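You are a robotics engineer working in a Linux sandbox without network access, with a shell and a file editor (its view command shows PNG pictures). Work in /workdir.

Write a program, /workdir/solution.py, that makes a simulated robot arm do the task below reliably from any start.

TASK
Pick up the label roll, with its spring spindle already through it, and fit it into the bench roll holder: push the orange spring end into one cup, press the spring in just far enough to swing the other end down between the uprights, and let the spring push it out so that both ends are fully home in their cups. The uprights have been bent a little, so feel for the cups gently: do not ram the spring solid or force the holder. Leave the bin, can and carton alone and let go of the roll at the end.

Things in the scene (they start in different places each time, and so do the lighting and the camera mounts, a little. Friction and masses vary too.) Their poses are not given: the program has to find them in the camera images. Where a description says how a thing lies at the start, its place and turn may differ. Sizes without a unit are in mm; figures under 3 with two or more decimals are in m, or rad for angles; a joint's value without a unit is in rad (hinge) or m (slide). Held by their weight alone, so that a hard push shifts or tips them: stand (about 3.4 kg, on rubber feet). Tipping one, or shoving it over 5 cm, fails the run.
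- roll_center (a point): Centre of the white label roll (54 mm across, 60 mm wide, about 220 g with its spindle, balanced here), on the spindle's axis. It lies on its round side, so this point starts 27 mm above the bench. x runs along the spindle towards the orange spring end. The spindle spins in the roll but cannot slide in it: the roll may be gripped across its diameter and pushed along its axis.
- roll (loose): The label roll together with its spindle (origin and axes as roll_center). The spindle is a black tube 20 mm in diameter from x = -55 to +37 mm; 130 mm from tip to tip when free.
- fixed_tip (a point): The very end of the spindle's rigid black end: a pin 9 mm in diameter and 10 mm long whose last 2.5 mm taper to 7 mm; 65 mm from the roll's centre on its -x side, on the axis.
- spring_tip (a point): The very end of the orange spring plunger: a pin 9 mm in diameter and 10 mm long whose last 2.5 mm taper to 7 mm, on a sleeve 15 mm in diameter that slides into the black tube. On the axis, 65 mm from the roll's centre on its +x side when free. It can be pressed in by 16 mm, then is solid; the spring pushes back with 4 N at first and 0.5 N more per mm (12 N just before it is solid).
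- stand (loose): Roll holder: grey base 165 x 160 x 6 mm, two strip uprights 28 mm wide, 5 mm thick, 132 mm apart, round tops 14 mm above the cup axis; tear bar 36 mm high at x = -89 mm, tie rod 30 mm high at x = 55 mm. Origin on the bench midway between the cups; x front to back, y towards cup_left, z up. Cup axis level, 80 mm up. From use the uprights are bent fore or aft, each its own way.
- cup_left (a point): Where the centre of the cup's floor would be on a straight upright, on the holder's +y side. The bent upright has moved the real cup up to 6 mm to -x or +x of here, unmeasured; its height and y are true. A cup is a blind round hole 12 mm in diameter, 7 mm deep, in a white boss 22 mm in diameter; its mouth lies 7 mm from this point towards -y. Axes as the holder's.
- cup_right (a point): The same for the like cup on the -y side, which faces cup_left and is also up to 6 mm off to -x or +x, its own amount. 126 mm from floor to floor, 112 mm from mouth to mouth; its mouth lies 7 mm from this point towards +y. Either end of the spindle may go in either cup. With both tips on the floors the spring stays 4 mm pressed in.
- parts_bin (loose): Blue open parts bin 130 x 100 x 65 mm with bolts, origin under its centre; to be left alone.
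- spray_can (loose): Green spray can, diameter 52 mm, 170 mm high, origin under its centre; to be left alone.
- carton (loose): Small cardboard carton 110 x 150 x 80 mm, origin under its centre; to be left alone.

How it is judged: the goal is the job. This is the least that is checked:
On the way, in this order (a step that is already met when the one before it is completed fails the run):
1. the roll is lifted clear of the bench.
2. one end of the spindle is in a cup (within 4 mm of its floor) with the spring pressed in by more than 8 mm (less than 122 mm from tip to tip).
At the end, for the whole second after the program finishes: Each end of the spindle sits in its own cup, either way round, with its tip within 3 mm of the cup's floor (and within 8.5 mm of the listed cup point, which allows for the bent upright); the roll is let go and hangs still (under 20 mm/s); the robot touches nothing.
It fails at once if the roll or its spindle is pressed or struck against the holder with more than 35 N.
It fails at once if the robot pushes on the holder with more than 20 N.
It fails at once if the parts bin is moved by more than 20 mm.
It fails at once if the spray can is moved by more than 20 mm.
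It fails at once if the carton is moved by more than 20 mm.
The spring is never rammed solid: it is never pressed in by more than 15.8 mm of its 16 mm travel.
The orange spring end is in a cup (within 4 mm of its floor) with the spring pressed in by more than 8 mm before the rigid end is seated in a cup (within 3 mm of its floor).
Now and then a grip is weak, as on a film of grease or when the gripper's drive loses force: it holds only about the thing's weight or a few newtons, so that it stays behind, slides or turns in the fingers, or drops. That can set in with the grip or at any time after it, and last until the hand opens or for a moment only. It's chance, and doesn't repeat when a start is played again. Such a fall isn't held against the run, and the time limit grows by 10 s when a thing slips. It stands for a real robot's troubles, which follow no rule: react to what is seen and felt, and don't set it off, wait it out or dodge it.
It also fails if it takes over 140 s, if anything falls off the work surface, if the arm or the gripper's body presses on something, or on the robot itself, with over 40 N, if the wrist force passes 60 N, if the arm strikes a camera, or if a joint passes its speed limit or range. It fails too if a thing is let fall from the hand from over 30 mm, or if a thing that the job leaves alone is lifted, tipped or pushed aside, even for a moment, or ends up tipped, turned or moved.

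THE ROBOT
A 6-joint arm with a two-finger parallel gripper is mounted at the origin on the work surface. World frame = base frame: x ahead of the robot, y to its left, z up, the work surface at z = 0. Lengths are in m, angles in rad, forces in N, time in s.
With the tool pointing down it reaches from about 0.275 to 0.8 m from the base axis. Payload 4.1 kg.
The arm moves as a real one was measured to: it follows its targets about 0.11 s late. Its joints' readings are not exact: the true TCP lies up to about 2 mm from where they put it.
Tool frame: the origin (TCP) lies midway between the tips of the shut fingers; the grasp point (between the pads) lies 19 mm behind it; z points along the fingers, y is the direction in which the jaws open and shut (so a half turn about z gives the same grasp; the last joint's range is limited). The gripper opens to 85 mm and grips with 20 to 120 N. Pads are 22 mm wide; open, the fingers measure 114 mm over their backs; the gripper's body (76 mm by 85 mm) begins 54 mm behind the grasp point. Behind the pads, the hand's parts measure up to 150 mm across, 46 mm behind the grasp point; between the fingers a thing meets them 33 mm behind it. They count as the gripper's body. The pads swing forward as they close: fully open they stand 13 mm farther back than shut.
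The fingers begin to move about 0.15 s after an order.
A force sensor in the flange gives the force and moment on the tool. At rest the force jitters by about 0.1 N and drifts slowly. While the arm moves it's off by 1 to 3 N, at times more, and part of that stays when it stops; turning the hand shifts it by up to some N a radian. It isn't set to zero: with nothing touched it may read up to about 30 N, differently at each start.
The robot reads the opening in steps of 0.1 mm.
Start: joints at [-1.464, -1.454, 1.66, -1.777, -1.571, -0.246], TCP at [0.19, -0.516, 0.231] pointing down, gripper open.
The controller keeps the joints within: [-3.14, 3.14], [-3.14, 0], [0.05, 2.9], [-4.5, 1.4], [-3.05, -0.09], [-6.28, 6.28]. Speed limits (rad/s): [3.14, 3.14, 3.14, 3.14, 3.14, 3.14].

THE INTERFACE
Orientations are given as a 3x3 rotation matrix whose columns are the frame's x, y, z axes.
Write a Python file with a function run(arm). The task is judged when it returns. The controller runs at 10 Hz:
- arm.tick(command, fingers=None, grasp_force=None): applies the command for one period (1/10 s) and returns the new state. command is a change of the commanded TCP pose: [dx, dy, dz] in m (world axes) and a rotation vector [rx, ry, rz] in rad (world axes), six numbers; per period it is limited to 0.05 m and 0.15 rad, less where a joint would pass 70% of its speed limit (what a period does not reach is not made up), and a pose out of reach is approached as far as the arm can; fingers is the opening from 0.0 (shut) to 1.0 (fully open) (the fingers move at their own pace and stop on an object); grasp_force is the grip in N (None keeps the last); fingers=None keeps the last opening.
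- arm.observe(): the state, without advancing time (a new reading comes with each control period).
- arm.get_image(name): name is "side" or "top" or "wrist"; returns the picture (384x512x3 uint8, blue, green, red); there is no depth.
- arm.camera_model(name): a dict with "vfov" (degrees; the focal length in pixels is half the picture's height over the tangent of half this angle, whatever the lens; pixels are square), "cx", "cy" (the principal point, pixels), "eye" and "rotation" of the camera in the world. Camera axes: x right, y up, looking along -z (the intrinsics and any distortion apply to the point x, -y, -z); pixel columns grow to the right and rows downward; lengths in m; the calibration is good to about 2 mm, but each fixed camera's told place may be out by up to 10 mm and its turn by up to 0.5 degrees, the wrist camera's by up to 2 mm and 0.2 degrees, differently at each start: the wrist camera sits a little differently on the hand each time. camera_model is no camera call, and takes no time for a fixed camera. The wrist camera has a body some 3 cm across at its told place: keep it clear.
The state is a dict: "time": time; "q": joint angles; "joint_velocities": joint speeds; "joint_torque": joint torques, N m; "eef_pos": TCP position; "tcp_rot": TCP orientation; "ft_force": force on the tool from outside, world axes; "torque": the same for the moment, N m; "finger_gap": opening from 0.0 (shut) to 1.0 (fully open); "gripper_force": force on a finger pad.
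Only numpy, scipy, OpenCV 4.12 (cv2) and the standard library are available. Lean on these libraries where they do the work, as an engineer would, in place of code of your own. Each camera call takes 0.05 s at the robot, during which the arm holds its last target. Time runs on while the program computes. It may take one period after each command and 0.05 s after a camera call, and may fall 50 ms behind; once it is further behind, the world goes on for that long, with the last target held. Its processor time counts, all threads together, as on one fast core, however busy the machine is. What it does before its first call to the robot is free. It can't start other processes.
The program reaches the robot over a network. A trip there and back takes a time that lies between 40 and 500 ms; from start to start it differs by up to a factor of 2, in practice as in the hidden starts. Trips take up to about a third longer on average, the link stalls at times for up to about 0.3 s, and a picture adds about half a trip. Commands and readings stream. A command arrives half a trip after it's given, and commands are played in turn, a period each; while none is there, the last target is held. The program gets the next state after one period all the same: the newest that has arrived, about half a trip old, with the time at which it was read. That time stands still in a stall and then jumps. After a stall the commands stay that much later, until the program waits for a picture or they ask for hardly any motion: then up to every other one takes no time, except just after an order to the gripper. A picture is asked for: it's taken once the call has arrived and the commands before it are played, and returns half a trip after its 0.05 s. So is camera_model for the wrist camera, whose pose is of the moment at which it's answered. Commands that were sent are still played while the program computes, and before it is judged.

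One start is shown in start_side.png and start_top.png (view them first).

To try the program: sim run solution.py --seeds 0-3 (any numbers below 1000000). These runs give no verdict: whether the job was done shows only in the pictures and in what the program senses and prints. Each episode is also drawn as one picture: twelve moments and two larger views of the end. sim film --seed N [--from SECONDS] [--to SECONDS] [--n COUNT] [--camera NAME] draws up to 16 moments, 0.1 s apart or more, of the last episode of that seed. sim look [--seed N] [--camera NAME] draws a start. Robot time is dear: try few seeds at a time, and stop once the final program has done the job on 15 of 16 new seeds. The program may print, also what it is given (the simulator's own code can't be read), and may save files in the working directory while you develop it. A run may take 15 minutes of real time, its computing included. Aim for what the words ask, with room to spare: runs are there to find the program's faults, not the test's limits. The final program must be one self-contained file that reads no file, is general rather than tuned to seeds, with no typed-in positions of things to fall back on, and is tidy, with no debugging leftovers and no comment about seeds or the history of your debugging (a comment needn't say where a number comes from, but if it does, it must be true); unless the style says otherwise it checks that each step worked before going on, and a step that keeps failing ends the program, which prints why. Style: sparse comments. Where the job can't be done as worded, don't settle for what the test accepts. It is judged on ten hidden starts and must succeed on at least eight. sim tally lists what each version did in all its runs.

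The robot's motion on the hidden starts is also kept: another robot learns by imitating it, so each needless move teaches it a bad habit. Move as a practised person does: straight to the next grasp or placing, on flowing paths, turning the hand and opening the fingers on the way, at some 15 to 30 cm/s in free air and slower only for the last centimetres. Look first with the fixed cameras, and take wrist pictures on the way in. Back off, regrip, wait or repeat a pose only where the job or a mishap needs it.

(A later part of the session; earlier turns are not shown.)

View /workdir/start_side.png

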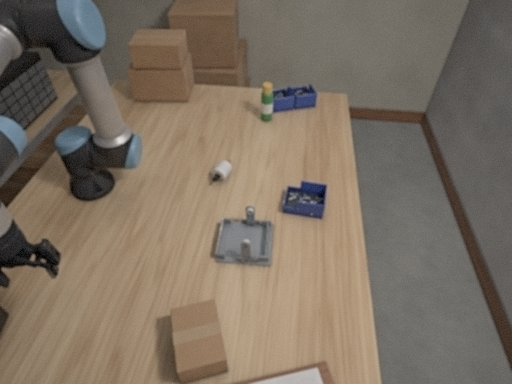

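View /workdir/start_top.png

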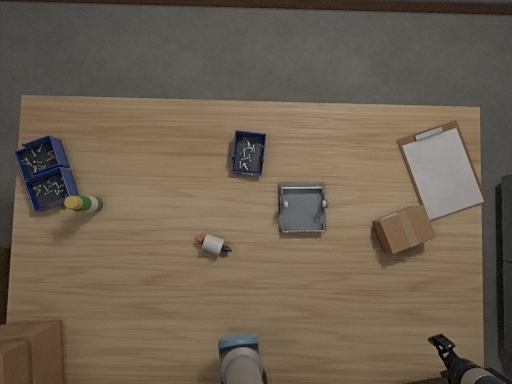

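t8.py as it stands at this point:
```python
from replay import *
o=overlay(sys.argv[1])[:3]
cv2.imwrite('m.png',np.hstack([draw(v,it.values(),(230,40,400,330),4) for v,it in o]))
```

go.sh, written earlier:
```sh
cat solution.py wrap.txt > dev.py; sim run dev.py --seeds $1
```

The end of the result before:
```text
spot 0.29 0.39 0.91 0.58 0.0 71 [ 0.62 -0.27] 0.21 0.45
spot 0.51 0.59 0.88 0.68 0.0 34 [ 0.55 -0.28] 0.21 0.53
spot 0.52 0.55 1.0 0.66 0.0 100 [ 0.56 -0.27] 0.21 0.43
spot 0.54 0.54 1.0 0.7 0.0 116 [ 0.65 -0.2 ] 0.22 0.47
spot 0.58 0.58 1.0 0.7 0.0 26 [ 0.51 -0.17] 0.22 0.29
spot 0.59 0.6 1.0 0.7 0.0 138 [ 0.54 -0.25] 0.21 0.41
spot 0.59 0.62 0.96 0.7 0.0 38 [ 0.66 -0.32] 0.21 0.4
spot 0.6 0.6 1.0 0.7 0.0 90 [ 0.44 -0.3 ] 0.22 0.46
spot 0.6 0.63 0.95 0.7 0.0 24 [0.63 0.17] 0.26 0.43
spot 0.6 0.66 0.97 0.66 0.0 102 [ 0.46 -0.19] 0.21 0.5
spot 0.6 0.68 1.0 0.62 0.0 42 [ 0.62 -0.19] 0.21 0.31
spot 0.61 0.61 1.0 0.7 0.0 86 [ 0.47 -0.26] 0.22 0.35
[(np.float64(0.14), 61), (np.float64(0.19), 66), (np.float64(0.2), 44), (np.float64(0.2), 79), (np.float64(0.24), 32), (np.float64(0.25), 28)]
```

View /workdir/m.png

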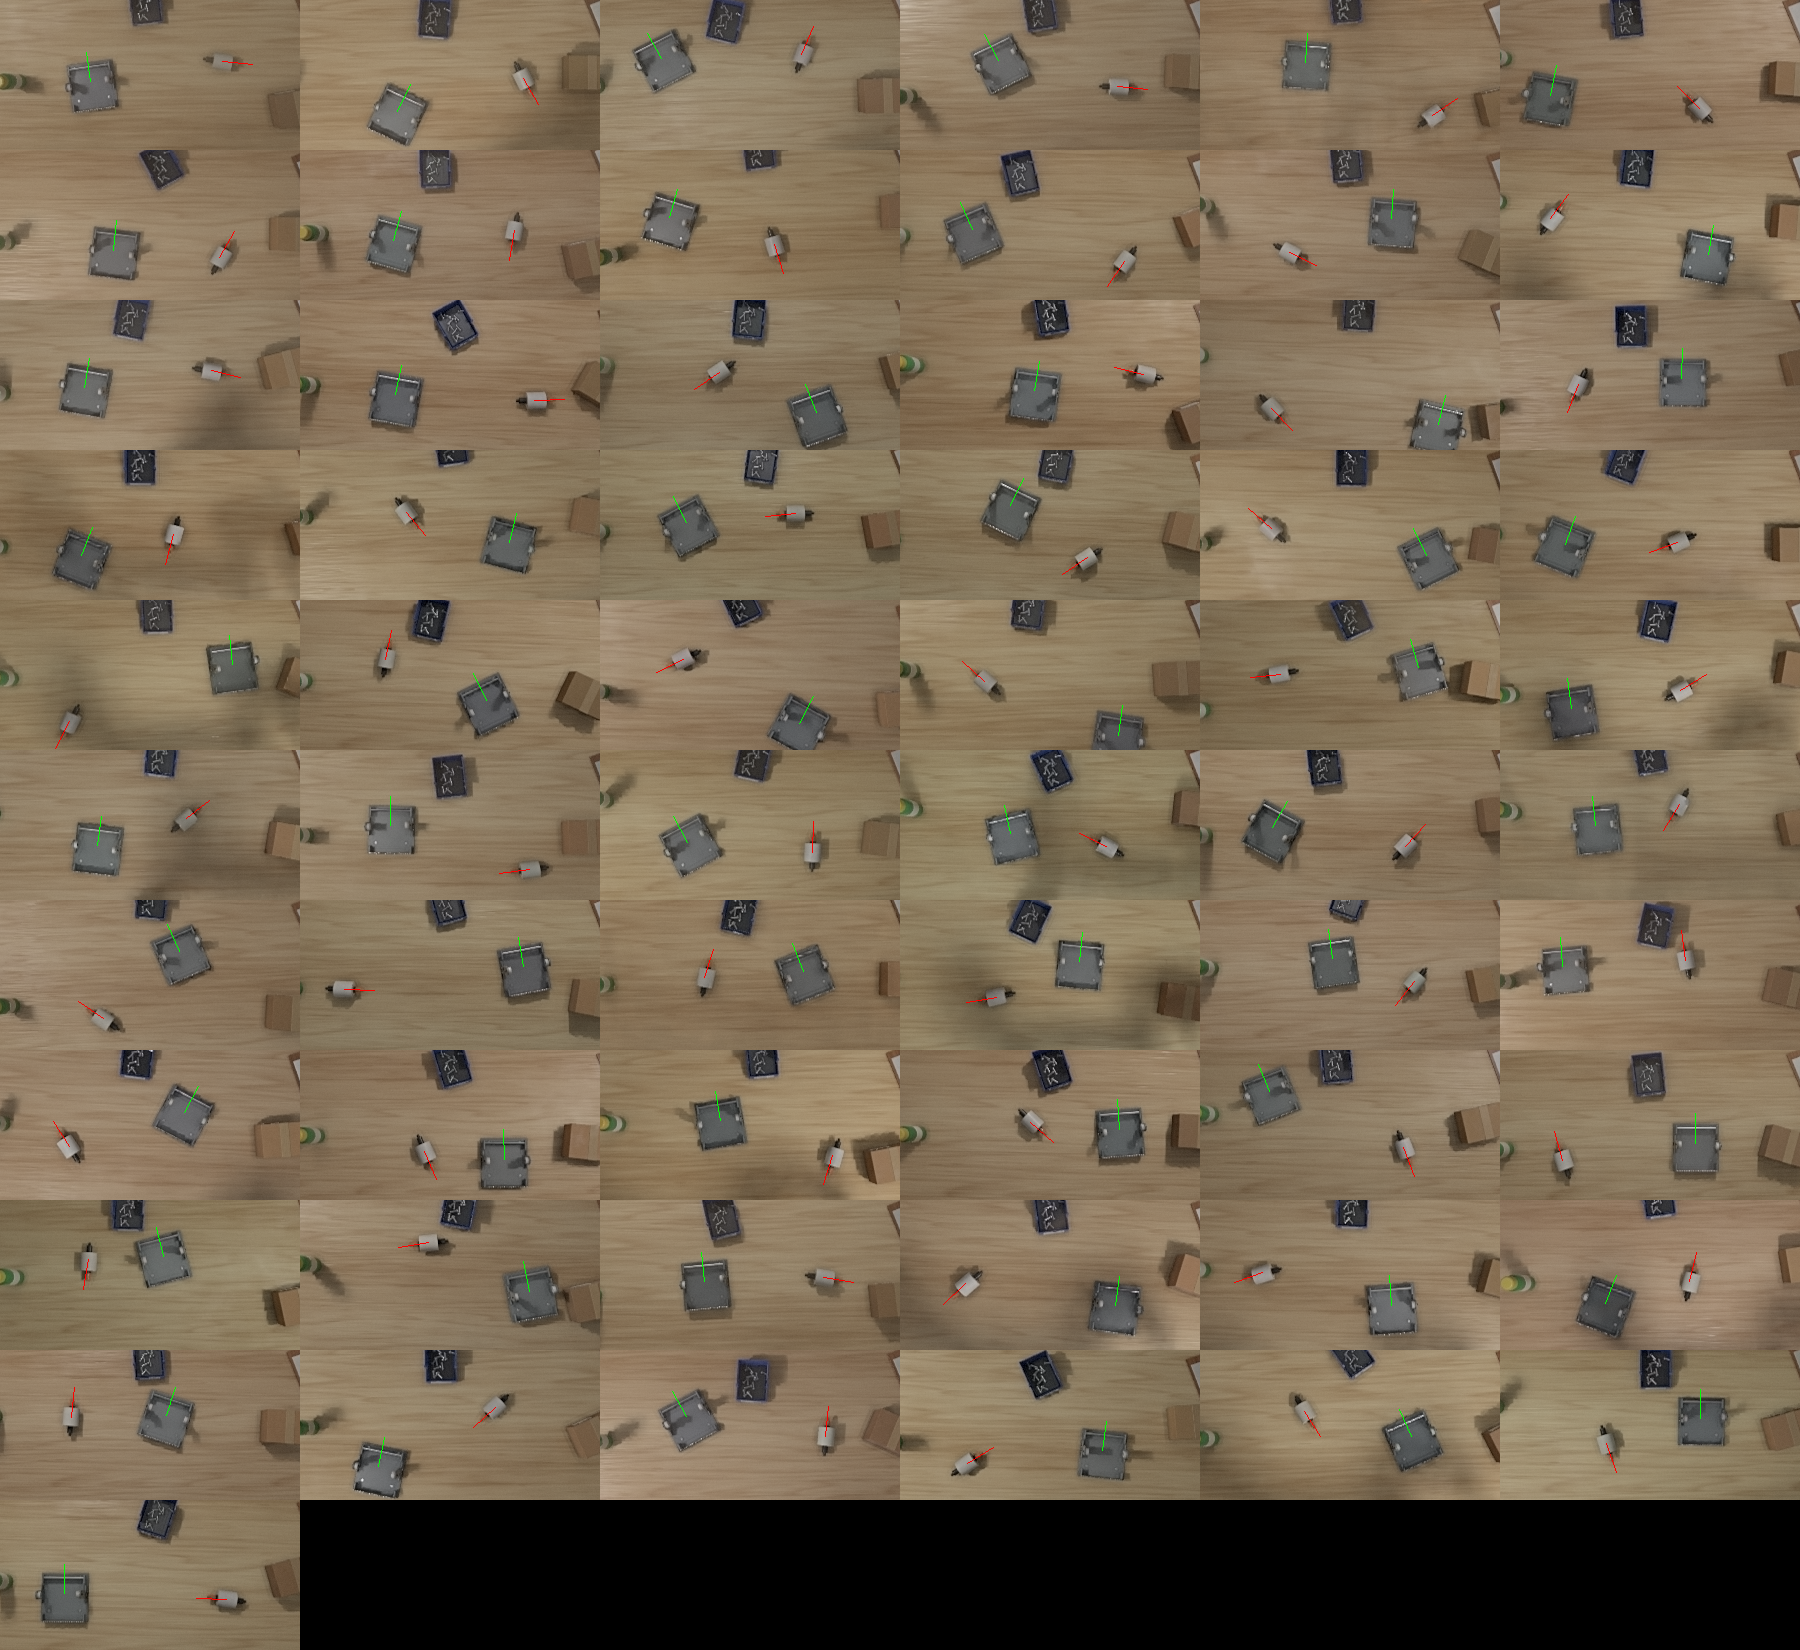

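```bash
cd /workdir; sh go.sh 6,71,61,1 2>&1 | grep -v drawn
```

```text
seed 6: ran (31.12 s, 0.55 s of it while the program computed)
  peaks (forces smoothed over 0.04 s; joint_speed as a share of its limit): {'wrist_N': 53.22, 'joint_speed': 0.27}
  printed:
      spot 0.56 0.56 1.0 0.7 0.0
      spot 1.0 1.0 1.0 0.7 0.0
      share 0.85 0.69
      roll True [ 564.  -166.5   28.5] -0.3 [ 0.015  0.002 -0.096 -0.105 -0.004  0.   ]
      grasp [ 0.  0. 16.] 0.0 18.0 [ 0.109 -0.426  0.027 -1.658 -0.     0.   ]
    Laying the roll down: the grip has gone weak.
      spot 1.0 1.0 1.0 0.7 0.0
      share 0.86 0.7
      roll True [ 562.2 -166.3   27.3] -0.4 [ 0.02  -0.001 -0.098  0.    -0.007  0.   ]
      spot 1.0 1.0 1.0 0.7 0.0
      share 0.83 0.69
      roll True [ 562.3 -166.4   27.3] -0.2 [ 0.02  -0.001 -0.098  0.    -0.003  0.   ]
      grasp [ 0.  0. 16.] 0.0 18.0 [ 0.107 -0.426  0.027 -1.658 -0.     0.   ]
      share 0.8 0.71
      grip [-0.3 -1.8 15.5] [0.1 0. ] was [-0.1 -0.3 15.5] [-0.  0.]
      mouth [ 1.7 -6.7  0. ] -1.7 0.8
      mouth [ 0.6 -2.6  0. ] -0.6 0.75
      span 112.57848643350341
      share 0.84 0.73
      grip [-0.3 -1.7 15.4] [-0.  -0.2] was [-0.3 -1.8 15.5] [0.1 0. ]
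      mouth [ 0.7 -0.5  0. ] 0.5 0.62
        23.9 -15.3(-0.5 -0.2 0.5) -12.5(0.1 -0.6 -0.4) -9.1(0.4 0.4 -0.5) -5.8(0.2 -0.6 -1.0) -3.6(0.1 -0.5 -1.2) -2.0(-0.3 -0.4 -1.7) -0.6(-0.4 -0.1 -0.6) 0.8(-0.5 -0.5 -0.4) 2.2(-0.5 -0.6 -0.2) 3.6(0.1 -0.3 -0.4) 5.0(0.3 -0.2 -0.4) 6.3(-2.6 -0.2 -0.4) 7.4(-4.4 -0.6 -0.4) 8.7(-5.4 -0.2 -0.7) 10.0(-6.0 -0.2 -0.2) 11.4(-6.3 0.0 -0.3) 12.7(-7.2 -0.1 -0.6) 14.0(-7.8 0.0 -1.3)
      share 0.79 0.72
      grip [-0.4 -1.6 15.6] [-0.1 -0. ] was [-0.3 -1.7 15.5] [-0.  0.]
      pressed 12.437581068811053 [-10.2   0.9  -1.2] False False
      place [12.1  0.  11.3] [ 0.06 13.64] vs vision 0.06 felt 0.0
        27.2 s19.4(-10.0 0.9 -1.3) s19.4(-9.9 1.0 -0.9) s19.4(-9.9 0.8 -1.1) s19.4(-10.0 0.7 -0.8) s19.5(-10.3 0.8 -0.7) s19.6(-10.5 0.2 -1.0) s19.6(-10.5 0.1 -0.5) s19.7(-10.3 0.8 -1.4) s19.7(-9.9 1.2 -2.5) s19.7(-9.6 0.4 -2.6) 19.7(-9.6 0.4 -2.6) 19.6(-9.8 0.8 -3.0) 19.6(-10.4 1.6 -2.6) 19.5(-9.8 1.3 -3.3) 19.5(-9.5 0.8 -3.2) 19.1(-9.7 0.9 -3.4) 18.6(-9.4 1.0 -3.2) 18.1(-9.0 0.8 -3.6) 17.5(-8.6 1.1 -3.4) 16.9(-8.2 1.0 -3.2) 16.4(-8.3 0.5 -3.2) 15.9(-7.9 1.2 -2.8) 15.4(-7.8 1.0 -2.9) 14.9(-7.5 0.7 -3.2) 14.3(-7.1 0.6 -3.1) 13.8(-6.5 0.6 -3.1) 13.2(-6.1 0.7 -2.8)
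      share 0.74 0.75
      place [1.7 0.6 0.4] [0.03 0.97] vs vision 0.03 felt 0.0
    The roll hangs in both cups.
    saved d/r_54222_1.pk
seed 71: ran (20.3 s, 0.62 s of it while the program computed)
  peaks (forces smoothed over 0.04 s; joint_speed as a share of its limit): {'wrist_N': 11.13, 'joint_speed': 0.25}
  printed:
      spot 0.3 0.39 0.94 0.57 0.0
      spot 1.0 1.0 1.0 0.7 0.0
      wide from 0.54
      share 0.54 0.53
      roll True [ 611.6 -243.9   26. ] 1.2 [ 0.021  0.017 -0.099 -0.116  0.021  0.   ]
      grasp [ 0.  0. 16.] 0.0 18.0 [-0.004 -0.45   0.027 -1.949 -0.     0.   ]
      share 0.88 0.72
      grip [-0.3 -1.1 15.7] [2.3 0.1] was [-0.1 -0.1 15.6] [-0.  0.]
      mouth [ 2.1 -5.9  0. ] -1.4 0.6
      mouth [-0.1  4.8  0. ] -3.0 0.79
      span 112.26550115224511
      share 0.79 0.7
      grip [-0.4 -1.2 15.6] [2.2 0.1] was [-0.3 -1.1 15.6] [2.3 0. ]
      mouth [0.2 0.  0. ] -1.4 0.78
        13.4 -14.0(-0.3 -0.9 0.2) -10.9(-0.7 -0.0 -0.2) -7.6(-0.8 -0.6 0.0) -4.7(-0.3 -0.4 -0.6) -2.9(-0.8 -1.0 -0.3) -1.4(-0.5 -0.3 -0.5) -0.0(-1.0 -0.7 -0.2) 1.4(-0.7 -0.3 0.1) 2.8(-0.5 -0.2 -0.4) 4.2(-0.6 -0.1 -0.6) 5.6(-1.4 -0.0 -0.6) 6.6(-5.0 -0.7 -0.4) 7.9(-5.6 -1.0 -0.4) 9.2(-5.9 -0.9 -0.1) 10.5(-6.2 -0.3 -0.3) 11.9(-7.3 -0.8 -0.2) 13.1(-8.1 -0.5 0.2) 14.4(-8.5 0.3 0.0)
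      share 0.82 0.69
      grip [-0.4 -1.2 15.5] [ 2.4 -0.2] was [-0.4 -1.2 15.6] [2.2 0. ]
      pressed 12.38733154086811 [-11.2  -0.2  -0. ] False False
      place [11.8  0.  11.1] [ 0.12 13.61] vs vision 0.12 felt 0.0
        16.6 s19.4(-11.2 0.1 -0.1) s19.4(-11.4 0.3 0.1) s19.4(-11.6 -0.0 0.3) s19.4(-11.4 -0.0 0.1) s19.5(-11.7 -0.0 0.2) s19.6(-11.6 0.3 -0.1) s19.6(-11.7 0.5 0.4) s19.6(-11.3 0.1 -0.7) s19.6(-11.1 0.1 -0.1) s19.5(-11.2 0.9 0.1) 19.5(-11.2 0.9 0.1) 19.4(-12.1 1.1 -1.2) 19.3(-11.8 0.7 -1.1) 19.3(-11.0 0.9 -1.3) 19.2(-11.1 1.0 -1.0) 18.7(-10.8 1.0 -0.8) 18.2(-10.9 1.1 -1.0) 17.6(-10.5 0.9 -1.1) 17.1(-10.5 0.3 -1.0) 16.5(-9.7 0.6 -1.2) 15.9(-9.2 0.3 -1.5) 15.3(-8.9 0.3 -1.0) 14.8(-8.5 0.5 -1.3) 14.2(-8.7 0.9 -0.8) 13.6(-8.5 0.9 -1.3) 13.1(-8.1 0.4 -1.3)
      share 0.78 0.68
      place [1.3 0.5 1.1] [-0.2   0.79] vs vision -0.2 felt 0.0
    The roll hangs in both cups.
    saved d/r_54161_0.pk
seed 61: ran (20.07 s, 0.32 s of it while the program computed)
  peaks (forces smoothed over 0.04 s; joint_speed as a share of its limit): {'wrist_N': 11.62, 'joint_speed': 0.5}
  printed:
      spot 1.0 1.0 1.0 0.7 0.0
      spot 1.0 1.0 1.0 0.7 0.0
      share 0.8 0.69
      roll True [565.9 102.6  26.1] 0.2 [ 0.019  0.    -0.099  0.055  0.004  0.   ]
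      grasp [-0.  0. 16.] -8.0 6.164715136188811 [ 0.022  0.145  0.027  0.352 -0.     0.   ]
      share 0.81 0.73
      grip [-0.2 -0.1 16.7] [-0.2  0.2] was [-0.2  0.1 15.7] [0. 0.]
      mouth [ 2.5 -3.4  0. ] -0.3 0.9
      mouth [1.2 0.1 0. ] -1.5 0.62
      span 113.23314556463892
      share 0.85 0.7
      grip [-0.3 -0.1 16.6] [-0.1  0.5] was [-0.2 -0.1 15.7] [-0.2  0. ]
      mouth [-0.2  0.8  0. ] 0.7 0.76
        13.0 -14.1(-0.2 -0.5 0.5) -11.2(0.4 -0.7 -0.3) -8.1(0.0 0.1 -0.4) -5.2(-0.3 -0.4 -0.7) -3.2(-0.2 -0.4 -0.8) -1.7(0.3 0.0 -0.9) -0.3(0.1 -0.1 -0.1) 1.0(-0.1 0.1 -0.2) 2.4(-0.4 -0.3 -0.1) 3.8(0.2 0.0 -0.9) 5.2(0.1 -0.3 -0.8) 6.5(-3.1 -0.1 -0.8) 7.5(-4.1 0.4 -0.7) 8.8(-4.9 0.7 -1.1) 10.2(-5.9 0.7 -1.0) 11.5(-6.6 1.0 -0.8) 12.8(-7.5 0.9 -0.9) 14.1(-7.9 0.8 -0.5)
      share 0.83 0.69
      grip [-0.4 -0.1 16.5] [-0.   0.2] was [-0.3 -0.1 15.7] [-0.1  0. ]
      pressed 12.297506475291598 [-9.7  1.5 -0.6] False False
      place [12.3 -0.  11.3] [-0.07 13.64] vs vision -0.07 felt 0.0
        16.2 s19.3(-9.9 1.4 -0.8) s19.3(-10.0 1.4 -0.5) s19.3(-9.8 1.5 -0.7) s19.3(-9.9 1.2 -0.4) s19.4(-10.2 1.4 -0.3) s19.5(-10.3 0.5 -1.1) s19.5(-10.3 0.8 -0.9) s19.5(-9.8 0.6 -0.9) s19.5(-10.1 0.7 -2.2) s19.5(-9.6 0.9 -3.1) 19.5(-9.6 0.9 -3.1) 19.4(-10.9 0.4 -3.4) 19.4(-10.9 0.9 -3.5) 19.3(-10.4 1.0 -3.9) 19.3(-10.4 0.8 -3.7) 18.9(-9.6 1.0 -3.3) 18.4(-9.6 0.6 -3.1) 17.8(-9.1 0.6 -3.2) 17.2(-9.2 0.4 -3.7) 16.7(-9.0 0.5 -3.7) 16.1(-8.8 0.7 -3.7) 15.5(-7.8 0.7 -4.1) 15.0(-7.5 0.5 -3.8) 14.4(-7.9 0.3 -3.9) 13.9(-7.4 -0.3 -3.6) 13.4(-7.1 0.0 -3.3)
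      share 0.82 0.7
      place [1.6 0.1 0.6] [-0.32  0.21] vs vision -0.32 felt 0.0
    The roll hangs in both cups.
    saved d/r_51703_0.pk
seed 1: ran (21.77 s, 0.2 s of it while the program computed)
  peaks (forces smoothed over 0.04 s; joint_speed as a share of its limit): {'wrist_N': 12.34, 'joint_speed': 0.55}
  printed:
      spot 0.98 0.98 1.0 0.7 0.0
      spot 1.0 1.0 1.0 0.7 0.0
      share 0.85 0.66
      roll True [474.2 153.5  26.5] 0.1 [ 0.007  0.001 -0.098  0.011  0.001  0.   ]
      grasp [ 0.  0. 16.] 0.0 18.0 [ 0.166  0.416  0.027  2.193 -0.     0.   ]
      share 0.88 0.72
      grip [ 0.8  0.2 15.1] [0.4 0.1] was [ 0.1  0.1 15.6] [-0. -0.]
      mouth [-7.7  5.2  0. ] -2.6 0.84
      mouth [1.1 4.6 0. ] -0.4 0.74
      span 113.20478176790392
      share 0.9 0.73
      grip [ 1.1  0.2 15.8] [0.6 0.3] was [ 0.8  0.2 15.6] [ 0.4 -0. ]
      mouth [ 0.3 -0.2  0. ] -1.7 0.78
        14.2 -15.4(-0.4 -0.5 0.9) -13.6(0.1 -0.4 1.2) -10.6(-0.4 0.4 1.2) -7.1(0.1 -1.0 0.5) -4.4(0.1 -0.6 0.9) -2.7(0.0 -0.1 0.6) -1.3(-0.1 -0.1 0.6) 0.1(0.1 -1.0 0.6) 1.4(-0.2 -0.9 0.3) 2.9(-0.5 -0.4 0.5) 4.3(-0.1 -0.9 0.3) 5.7(-0.3 -0.8 -0.2) 6.9(-4.2 -0.8 -0.1) 7.9(-4.4 -0.8 -1.1) 9.3(-4.9 -0.3 -0.6) 10.6(-6.2 -0.6 -0.2) 11.9(-6.8 -0.8 -0.4) 13.3(-7.5 -0.6 -0.0)
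      share 0.86 0.73
      grip [ 0.9  0.3 15.6] [0.3 0.5] was [ 1.1  0.2 15.6] [ 0.6 -0. ]
      pressed 12.182124239436558 [-10.   -0.6  -1. ] False False
      place [12.2  0.1 11.7] [-0.02 13.68] vs vision -0.02 felt 0.0
        17.8 s19.2(-10.0 -0.5 -1.0) s19.2(-9.9 -0.5 -0.9) s19.2(-10.2 -0.5 -0.9) s19.2(-10.2 -0.6 -1.0) s19.2(-9.9 -0.4 -1.3) s19.3(-9.9 0.1 -1.4) s19.4(-9.3 -0.5 -1.9) s19.5(-10.5 0.6 -1.3) s19.5(-10.5 0.2 -1.1) s19.5(-10.5 0.4 -2.4) 19.5(-10.5 0.4 -2.4) 19.6(-9.7 -0.4 -1.5) 19.5(-9.6 -0.4 -1.9) 19.5(-11.0 0.2 -1.6) 19.5(-10.8 -0.1 -1.6) 19.3(-10.4 0.2 -1.5) 18.9(-10.1 0.2 -1.3) 18.3(-9.9 0.3 -1.2) 17.8(-9.6 -0.2 -1.4) 17.2(-9.4 0.3 -1.1) 16.7(-9.1 0.3 -1.0) 16.1(-8.6 0.1 -1.0) 15.8(-8.4 0.0 -1.0) 15.4(-8.5 -0.3 -1.2) 14.8(-8.0 -0.3 -0.9) 14.3(-7.7 -0.0 -0.9) 13.8(-7.3 -0.0 -1.0) 13.3(-6.8 0.0 -0.9)
      share 0.84 0.7
      place [1.2 0.5 0.4] [-0.22  0.35] vs vision -0.22 felt 0.0
    The roll hangs in both cups.
    saved d/r_50327_1.pk
4 run
```

```bash
cd /workdir; cat > tl.py <<'E'
import pickle,sys,numpy as np
np.set_printoptions(precision=1,suppress=True,linewidth=200)
ev=pickle.load(open(sys.argv[1],'rb')); a,b=map(float,sys.argv[2:4]); p=None; f0=None
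for e in ev:
    if e[0] in('tick','observe'):
        s=e[1]
        if p is None: p=s['eef_pos'].copy()
        if e[0]=='tick': p=p+e[2][:3]
        if a<=s['time']<=b:
            if f0 is None: f0=s['ft_force']
            print(e[0][0],round(s['time'],2),'cmd',p*1e3,s['eef_pos']*1e3,s['ft_force']-f0,round(s['finger_gap']*85,1),round(s['gripper_force'],1),round(e[3],2) if e[0]=='tick' else '')
E
python3 tl.py d/r_54222_1.pk 5.5 14; python3 t8.py d/r_54161_0.pk
```

View /workdir/m.png

```text
t 5.5 cmd [ 564.  -166.5   11. ] [ 563.9 -166.4   12.5] [0. 0. 0.] 66.0 0.0 0.0
t 5.6 cmd [ 564.  -166.5   11. ] [ 564.  -166.4   11.3] [-0.3 -0.3 -0.5] 66.0 0.0 0.0
t 5.7 cmd [ 564.  -166.5   11. ] [ 564.  -166.4   11. ] [ 0.   0.  -0.5] 63.5 0.0 0.0
t 5.8 cmd [ 564.  -166.5   11. ] [ 564.3 -166.6   11.4] [-0.6  0.4  7.3] 52.1 61.3 0.0
t 5.9 cmd [ 564.  -166.5   11. ] [ 564.4 -166.6   11.5] [-0.9  0.4  5.5] 52.1 61.5 0.0
t 6.0 cmd [ 564.  -166.5   11.7] [ 564.4 -166.6   11.5] [-0.7  0.3  5.7] 52.1 61.5 0.0
t 6.1 cmd [ 564.  -166.5   15.7] [ 564.4 -166.6   11.5] [-0.7  0.4  5.5] 52.1 61.5 0.0
t 6.2 cmd [ 564.  -166.5   26.6] [ 564.4 -166.6   11.5] [-0.8  0.4  5.7] 52.1 61.5 0.0
t 6.3 cmd [ 564.  -166.5   45.2] [ 564.4 -166.6   11.5] [0.  0.1 3.4] 52.1 61.7 0.0
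t 6.4 cmd [ 564.  -166.5   68.6] [ 564.  -166.4   11.8] [-1.  -0.1 -3.7] 52.1 62.9 0.0
t 6.5 cmd [ 563.6 -164.4   91.7] [ 563.7 -166.3   15. ] [-0.5  0.2 -4.7] 52.1 62.9 0.0
t 6.6 cmd [ 561.6 -155.9  109.8] [ 563.7 -166.3   24.1] [-0.  -0.7 -5.1] 52.1 63.0 0.0
t 6.7 cmd [ 557.6 -138.5  120.8] [ 563.8 -166.3   40.3] [ 0.   0.7 -5.1] 52.1 63.0 0.0
t 6.8 cmd [ 552.1 -114.3  126.3] [ 564.  -166.2   61.9] [ 0.5  0.2 -2.6] 52.1 63.0 0.0
t 6.9 cmd [545.9 -87.5 129.8] [ 563.7 -164.5   84.7] [ 0.  -2.2 -2.5] 52.1 62.9 0.0
t 7.0 cmd [539.7 -60.6 133.2] [ 562.1 -157.4  103.9] [-1.  -1.9 -1.5] 52.1 62.9 0.0
t 7.1 cmd [533.5 -33.7 136.5] [ 558.7 -142.4  116.9] [-0.5 -1.  -1.5] 52.1 62.9 0.0
t 7.2 cmd [527.4  -6.7 139.8] [ 553.8 -120.4  124.3] [ 0.5 -1.  -2.4] 53.1 14.6 0.0
t 7.3 cmd [527.8  -8.5 139.7] [547.8 -94.7 128.6] [-0.1  0.1 -0.9] 51.6 66.5 0.0
t 7.4 cmd [529.4 -15.8 139.3] [541.7 -67.9 132.1] [ 0.4  0.8 -1.9] 51.6 66.5 0.0
t 7.5 cmd [532.9 -30.8 138.4] [535.5 -41.  135.4] [-0.3 -0.8 -4. ] 51.6 66.5 0.0
t 7.6 cmd [537.8 -52.  137.1] [529.8 -16.3 138.6] [-1.5  3.3 -2.8] 51.6 66.5 0.0
t 7.7 cmd [543.2 -75.5 135.6] [528.1  -9.7 139.6] [-0.5  2.2 -2.5] 51.6 66.5 0.0
t 7.8 cmd [548.6 -99.3 134.1] [529.2 -14.7 139.3] [-0.9  1.7 -2.6] 51.6 66.5 0.0
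t 7.9 cmd [ 554.  -122.7  132.5] [532.1 -27.4 138.4] [-0.7  1.  -2.1] 51.6 66.5 0.0
t 8.0 cmd [ 558.7 -143.4  129.4] [536.6 -46.4 137.3] [ 0.2  0.5 -3.4] 51.6 66.5 0.0
t 8.1 cmd [ 562.1 -157.9  122.8] [541.8 -68.9 135.9] [-1.3 -0.7 -3.3] 51.6 66.5 0.0
t 8.2 cmd [ 563.7 -164.8  112. ] [547.2 -92.4 134.4] [-0.8  0.2 -2.6] 51.6 66.5 0.0
t 8.3 cmd [ 564.  -166.5   98.2] [ 552.6 -115.8  132.7] [-0.7 -0.5 -4.1] 51.6 66.5 0.0
t 8.4 cmd [ 564.  -166.5   83.6] [ 557.4 -136.9  129.8] [-0.2  0.  -2.6] 51.6 66.5 0.0
t 8.5 cmd [ 564.  -166.5   68.9] [ 561. -153.  124.] [-0.2 -0.4 -2.1] 51.6 66.5 0.0
t 8.6 cmd [ 564.  -166.5   54.3] [ 563.1 -162.1  114.4] [-0.6 -0.3 -1.9] 51.6 66.5 0.0
t 8.7 cmd [ 564.  -166.5   40.9] [ 563.8 -165.6  101.6] [ 0.2 -0.4 -1. ] 51.6 66.5 0.0
t 8.8 cmd [ 564.  -166.5   31.1] [ 564.  -166.4   87.4] [-0.1 -0.1 -3.2] 51.6 66.5 0.0
t 8.9 cmd [ 564.  -166.5   26.2] [ 564.  -166.4   72.8] [-0.4 -0.2 -2.6] 51.6 66.5 0.0
t 9.0 cmd [ 564.  -166.5   25. ] [ 564.  -166.4   58.2] [ 0.2  0.7 -1.8] 51.6 66.5 0.0
t 9.1 cmd [ 564.  -166.5   25. ] [ 563.9 -166.4   44.7] [-0.3  0.1 -3.4] 51.6 66.5 0.0
t 9.2 cmd [ 564.  -166.5   25. ] [ 563.8 -166.3   34.1] [-0.1 -0.6 -2.9] 51.6 66.5 0.0
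t 9.3 cmd [ 564.  -166.5   25. ] [ 563.8 -166.3   27.9] [ 0.4 -0.3 -3.2] 51.6 66.5 0.0
t 9.4 cmd [ 564.  -166.5   25. ] [ 563.8 -166.3   25.4] [ 0.3 -0.6 -3.3] 51.6 66.5 0.0
t 9.5 cmd [ 564.  -166.5   25. ] [ 563.9 -166.4   24.8] [ 0.2 -0.9 -2.7] 51.6 66.5 0.0
t 9.6 cmd [ 564.  -166.5   23.5] [ 563.9 -166.4   24.8] [ 0.3 -0.6 -2.6] 51.6 66.5 0.0
t 9.7 cmd [ 564.  -166.5   22. ] [ 563.9 -166.4   24.8] [ 0.3 -0.6 -2.7] 51.6 66.5 0.0
t 9.8 cmd [ 564.  -166.5   22. ] [ 563.9 -166.4   24.8] [ 0.3 -0.6 -2.5] 51.6 66.5 0.0
t 9.9 cmd [ 564.  -166.5   22. ] [ 563.9 -166.4   24.7] [-0.1 -0.1 -2.3] 51.6 66.5 0.0
t 10.0 cmd [ 564.  -166.5   21.9] [ 563.9 -166.4   23.7] [-0.1  0.4 -2.9] 51.6 66.5 0.0
t 10.1 cmd [ 564.  -166.5   20.8] [ 563.9 -166.4   22.3] [-0.4  0.8 -2.2] 51.6 66.5 0.0
t 10.2 cmd [ 564.  -166.5   19.5] [ 563.9 -166.4   21.8] [-0.3  0.2 -2. ] 51.6 66.5 0.0
t 10.3 cmd [ 564.  -166.5   19. ] [ 563.9 -166.4   21.8] [-0.1  0.2 -2. ] 51.6 66.5 0.0
t 10.4 cmd [ 564.  -166.5   18.9] [ 563.9 -166.4   21.6] [-0.6  0.2 -1.8] 51.6 66.5 0.0
t 10.5 cmd [ 564.  -166.5   18.8] [ 563.9 -166.4   20.9] [-0.1  0.5 -1.9] 51.6 66.5 0.0
t 10.6 cmd [ 564.  -166.5   18. ] [ 563.9 -166.4   19.7] [-0.3  0.1 -2.3] 51.6 66.5 0.0
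t 10.7 cmd [ 564.  -166.5   16.8] [ 563.9 -166.4   19. ] [-0.6  0.2 -2. ] 51.6 66.5 0.0
t 10.8 cmd [ 564.  -166.5   16.1] [ 563.9 -166.4   18.7] [-1.   0.3 -2.1] 51.6 66.5 0.0
t 10.9 cmd [ 564.  -166.5   15.9] [ 563.9 -166.4   18.6] [-0.8 -0.1 -2. ] 51.6 66.5 0.0
t 11.0 cmd [ 564.  -166.5   15.7] [ 564.  -166.4   18.3] [-7.7  3.  13.1] 51.6 68.1 0.0
t 11.1 cmd [ 564.  -166.5   18.5] [ 564.  -166.5   18.1] [-16.4   7.1  30.6] 51.6 70.0 0.0
t 11.2 cmd [ 564.  -166.5   18.5] [ 564.1 -166.5   18. ] [-21.8   9.4  41.5] 51.7 71.1 0.78
t 11.3 cmd [ 564.  -166.5   18.5] [ 564.1 -166.5   17.9] [-24.5  10.4  45.6] 51.7 71.6 0.78
t 11.4 cmd [ 564.  -166.5   18.5] [ 564.1 -166.5   18. ] [-21.1   8.8  37.3] 51.7 71.2 0.78
t 11.5 cmd [ 564.  -166.5   18.5] [ 564.  -166.4   18.5] [-3.7  1.2  2.8] 51.6 67.7 0.78
t 11.6 cmd [ 564.  -166.5   18.5] [ 564.  -166.4   18.5] [-0.8  0.3 -0.9] 54.1 0.0 0.78
t 11.7 cmd [ 564.  -166.5   18.5] [ 564.1 -166.5   18.5] [-0.2  0.1 -0.1] 65.7 0.0 0.78
t 11.8 cmd [ 564.  -166.5   18.5] [ 564.  -166.5   18.5] [ 0.   0.1 -0.1] 66.0 0.0 0.78
t 11.9 cmd [ 564.  -166.5   20. ] [ 564.  -166.5   18.5] [-0.4  0.1 -0.3] 66.0 0.0 1.0
t 12.0 cmd [ 564.  -166.5   26. ] [ 564.  -166.4   18.5] [-0.4 -0.  -0.3] 66.0 0.0 1.0
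t 12.1 cmd [ 564.  -166.5   38. ] [ 564.  -166.4   18.5] [-0.4  0.2 -0.5] 66.0 0.0 1.0
t 12.2 cmd [ 564.  -166.5   54.6] [ 564.  -166.4   18.6] [-0.3 -0.  -0.4] 66.0 0.0 1.0
t 12.3 cmd [ 564.  -166.5   72.6] [ 563.9 -166.4   19.9] [-0.2 -0.1 -0.7] 68.4 0.0 1.0
t 12.4 cmd [ 564.4 -164.8   90.5] [ 563.9 -166.4   24.9] [-0.7  0.3 -1. ] 81.6 0.0 1.0
t 12.5 cmd [ 565.3 -159.9  106.6] [ 563.9 -166.4   35.2] [ 0.3  0.3 -1.8] 85.0 0.0 1.0
t 12.6 cmd [ 566.6 -153.3  118.1] [ 564.  -166.4   50.2] [ 0.3 -1.4 -1.5] 85.0 0.0 1.0
t 12.7 cmd [ 567.6 -148.4  123.6] [ 564.2 -166.3   67.6] [-1.4 -0.  -0.9] 85.0 0.0 1.0
t 12.8 cmd [ 567.9 -146.8  125. ] [ 564.5 -165.    85.3] [-1.8 -0.1 -0.9] 85.0 0.0 1.0
t 12.9 cmd [ 567.9 -146.8  125. ] [ 565.3 -161.1  101.7] [-0.8  0.2 -0.8] 85.0 0.0 1.0
t 13.0 cmd [ 567.9 -146.8  125. ] [ 566.5 -155.3  114.3] [-0.9 -0.4 -0.3] 85.0 0.0 1.0
o 13.53 cmd [ 567.9 -146.8  125. ] [ 567.9 -146.8  125. ] [ 0.3 -0.2 -1. ] 85.0 0.0 
t 13.7 cmd [ 567.9 -146.8  125. ] [ 567.9 -146.8  125. ] [-0.  -0.4 -1.2] 85.0 0.0 1.0
t 13.8 cmd [ 567.9 -146.8  125. ] [ 567.9 -146.7  125. ] [-0.  -0.6 -1.1] 85.0 0.0 1.0
Traceback (most recent call last):
  File "/workdir/t8.py", line 3, in <module>
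    cv2.imwrite('m.png',np.hstack([draw(v,it.values(),(230,40,400,330),4) for v,it in o]))
                                   ~~~~^^^^^^^^^^^^^^^^^^^^^^^^^^^^^^^^^^
  File "/workdir/replay.py", line 29, in draw
    for p in px: cv2.circle(im,tuple(np.round((p-[x0,y0]+.5)*k-.5).astype(int)),1,(0,255,0),-1)
                 ~~~~~~~~~~^^^^^^^^^^^^^^^^^^^^^^^^^^^^^^^^^^^^^^^^^^^^^^^^^^^^^^^^^^^^^^^^^^^^
cv2.error: OpenCV(4.12.0) :-1: error: (-5:Bad argument) in function 'circle'
> Overload resolution failed:
>  - Can't parse 'center'. Expected sequence length 2, got 1
>  - Can't parse 'center'. Expected sequence length 2, got 1
```

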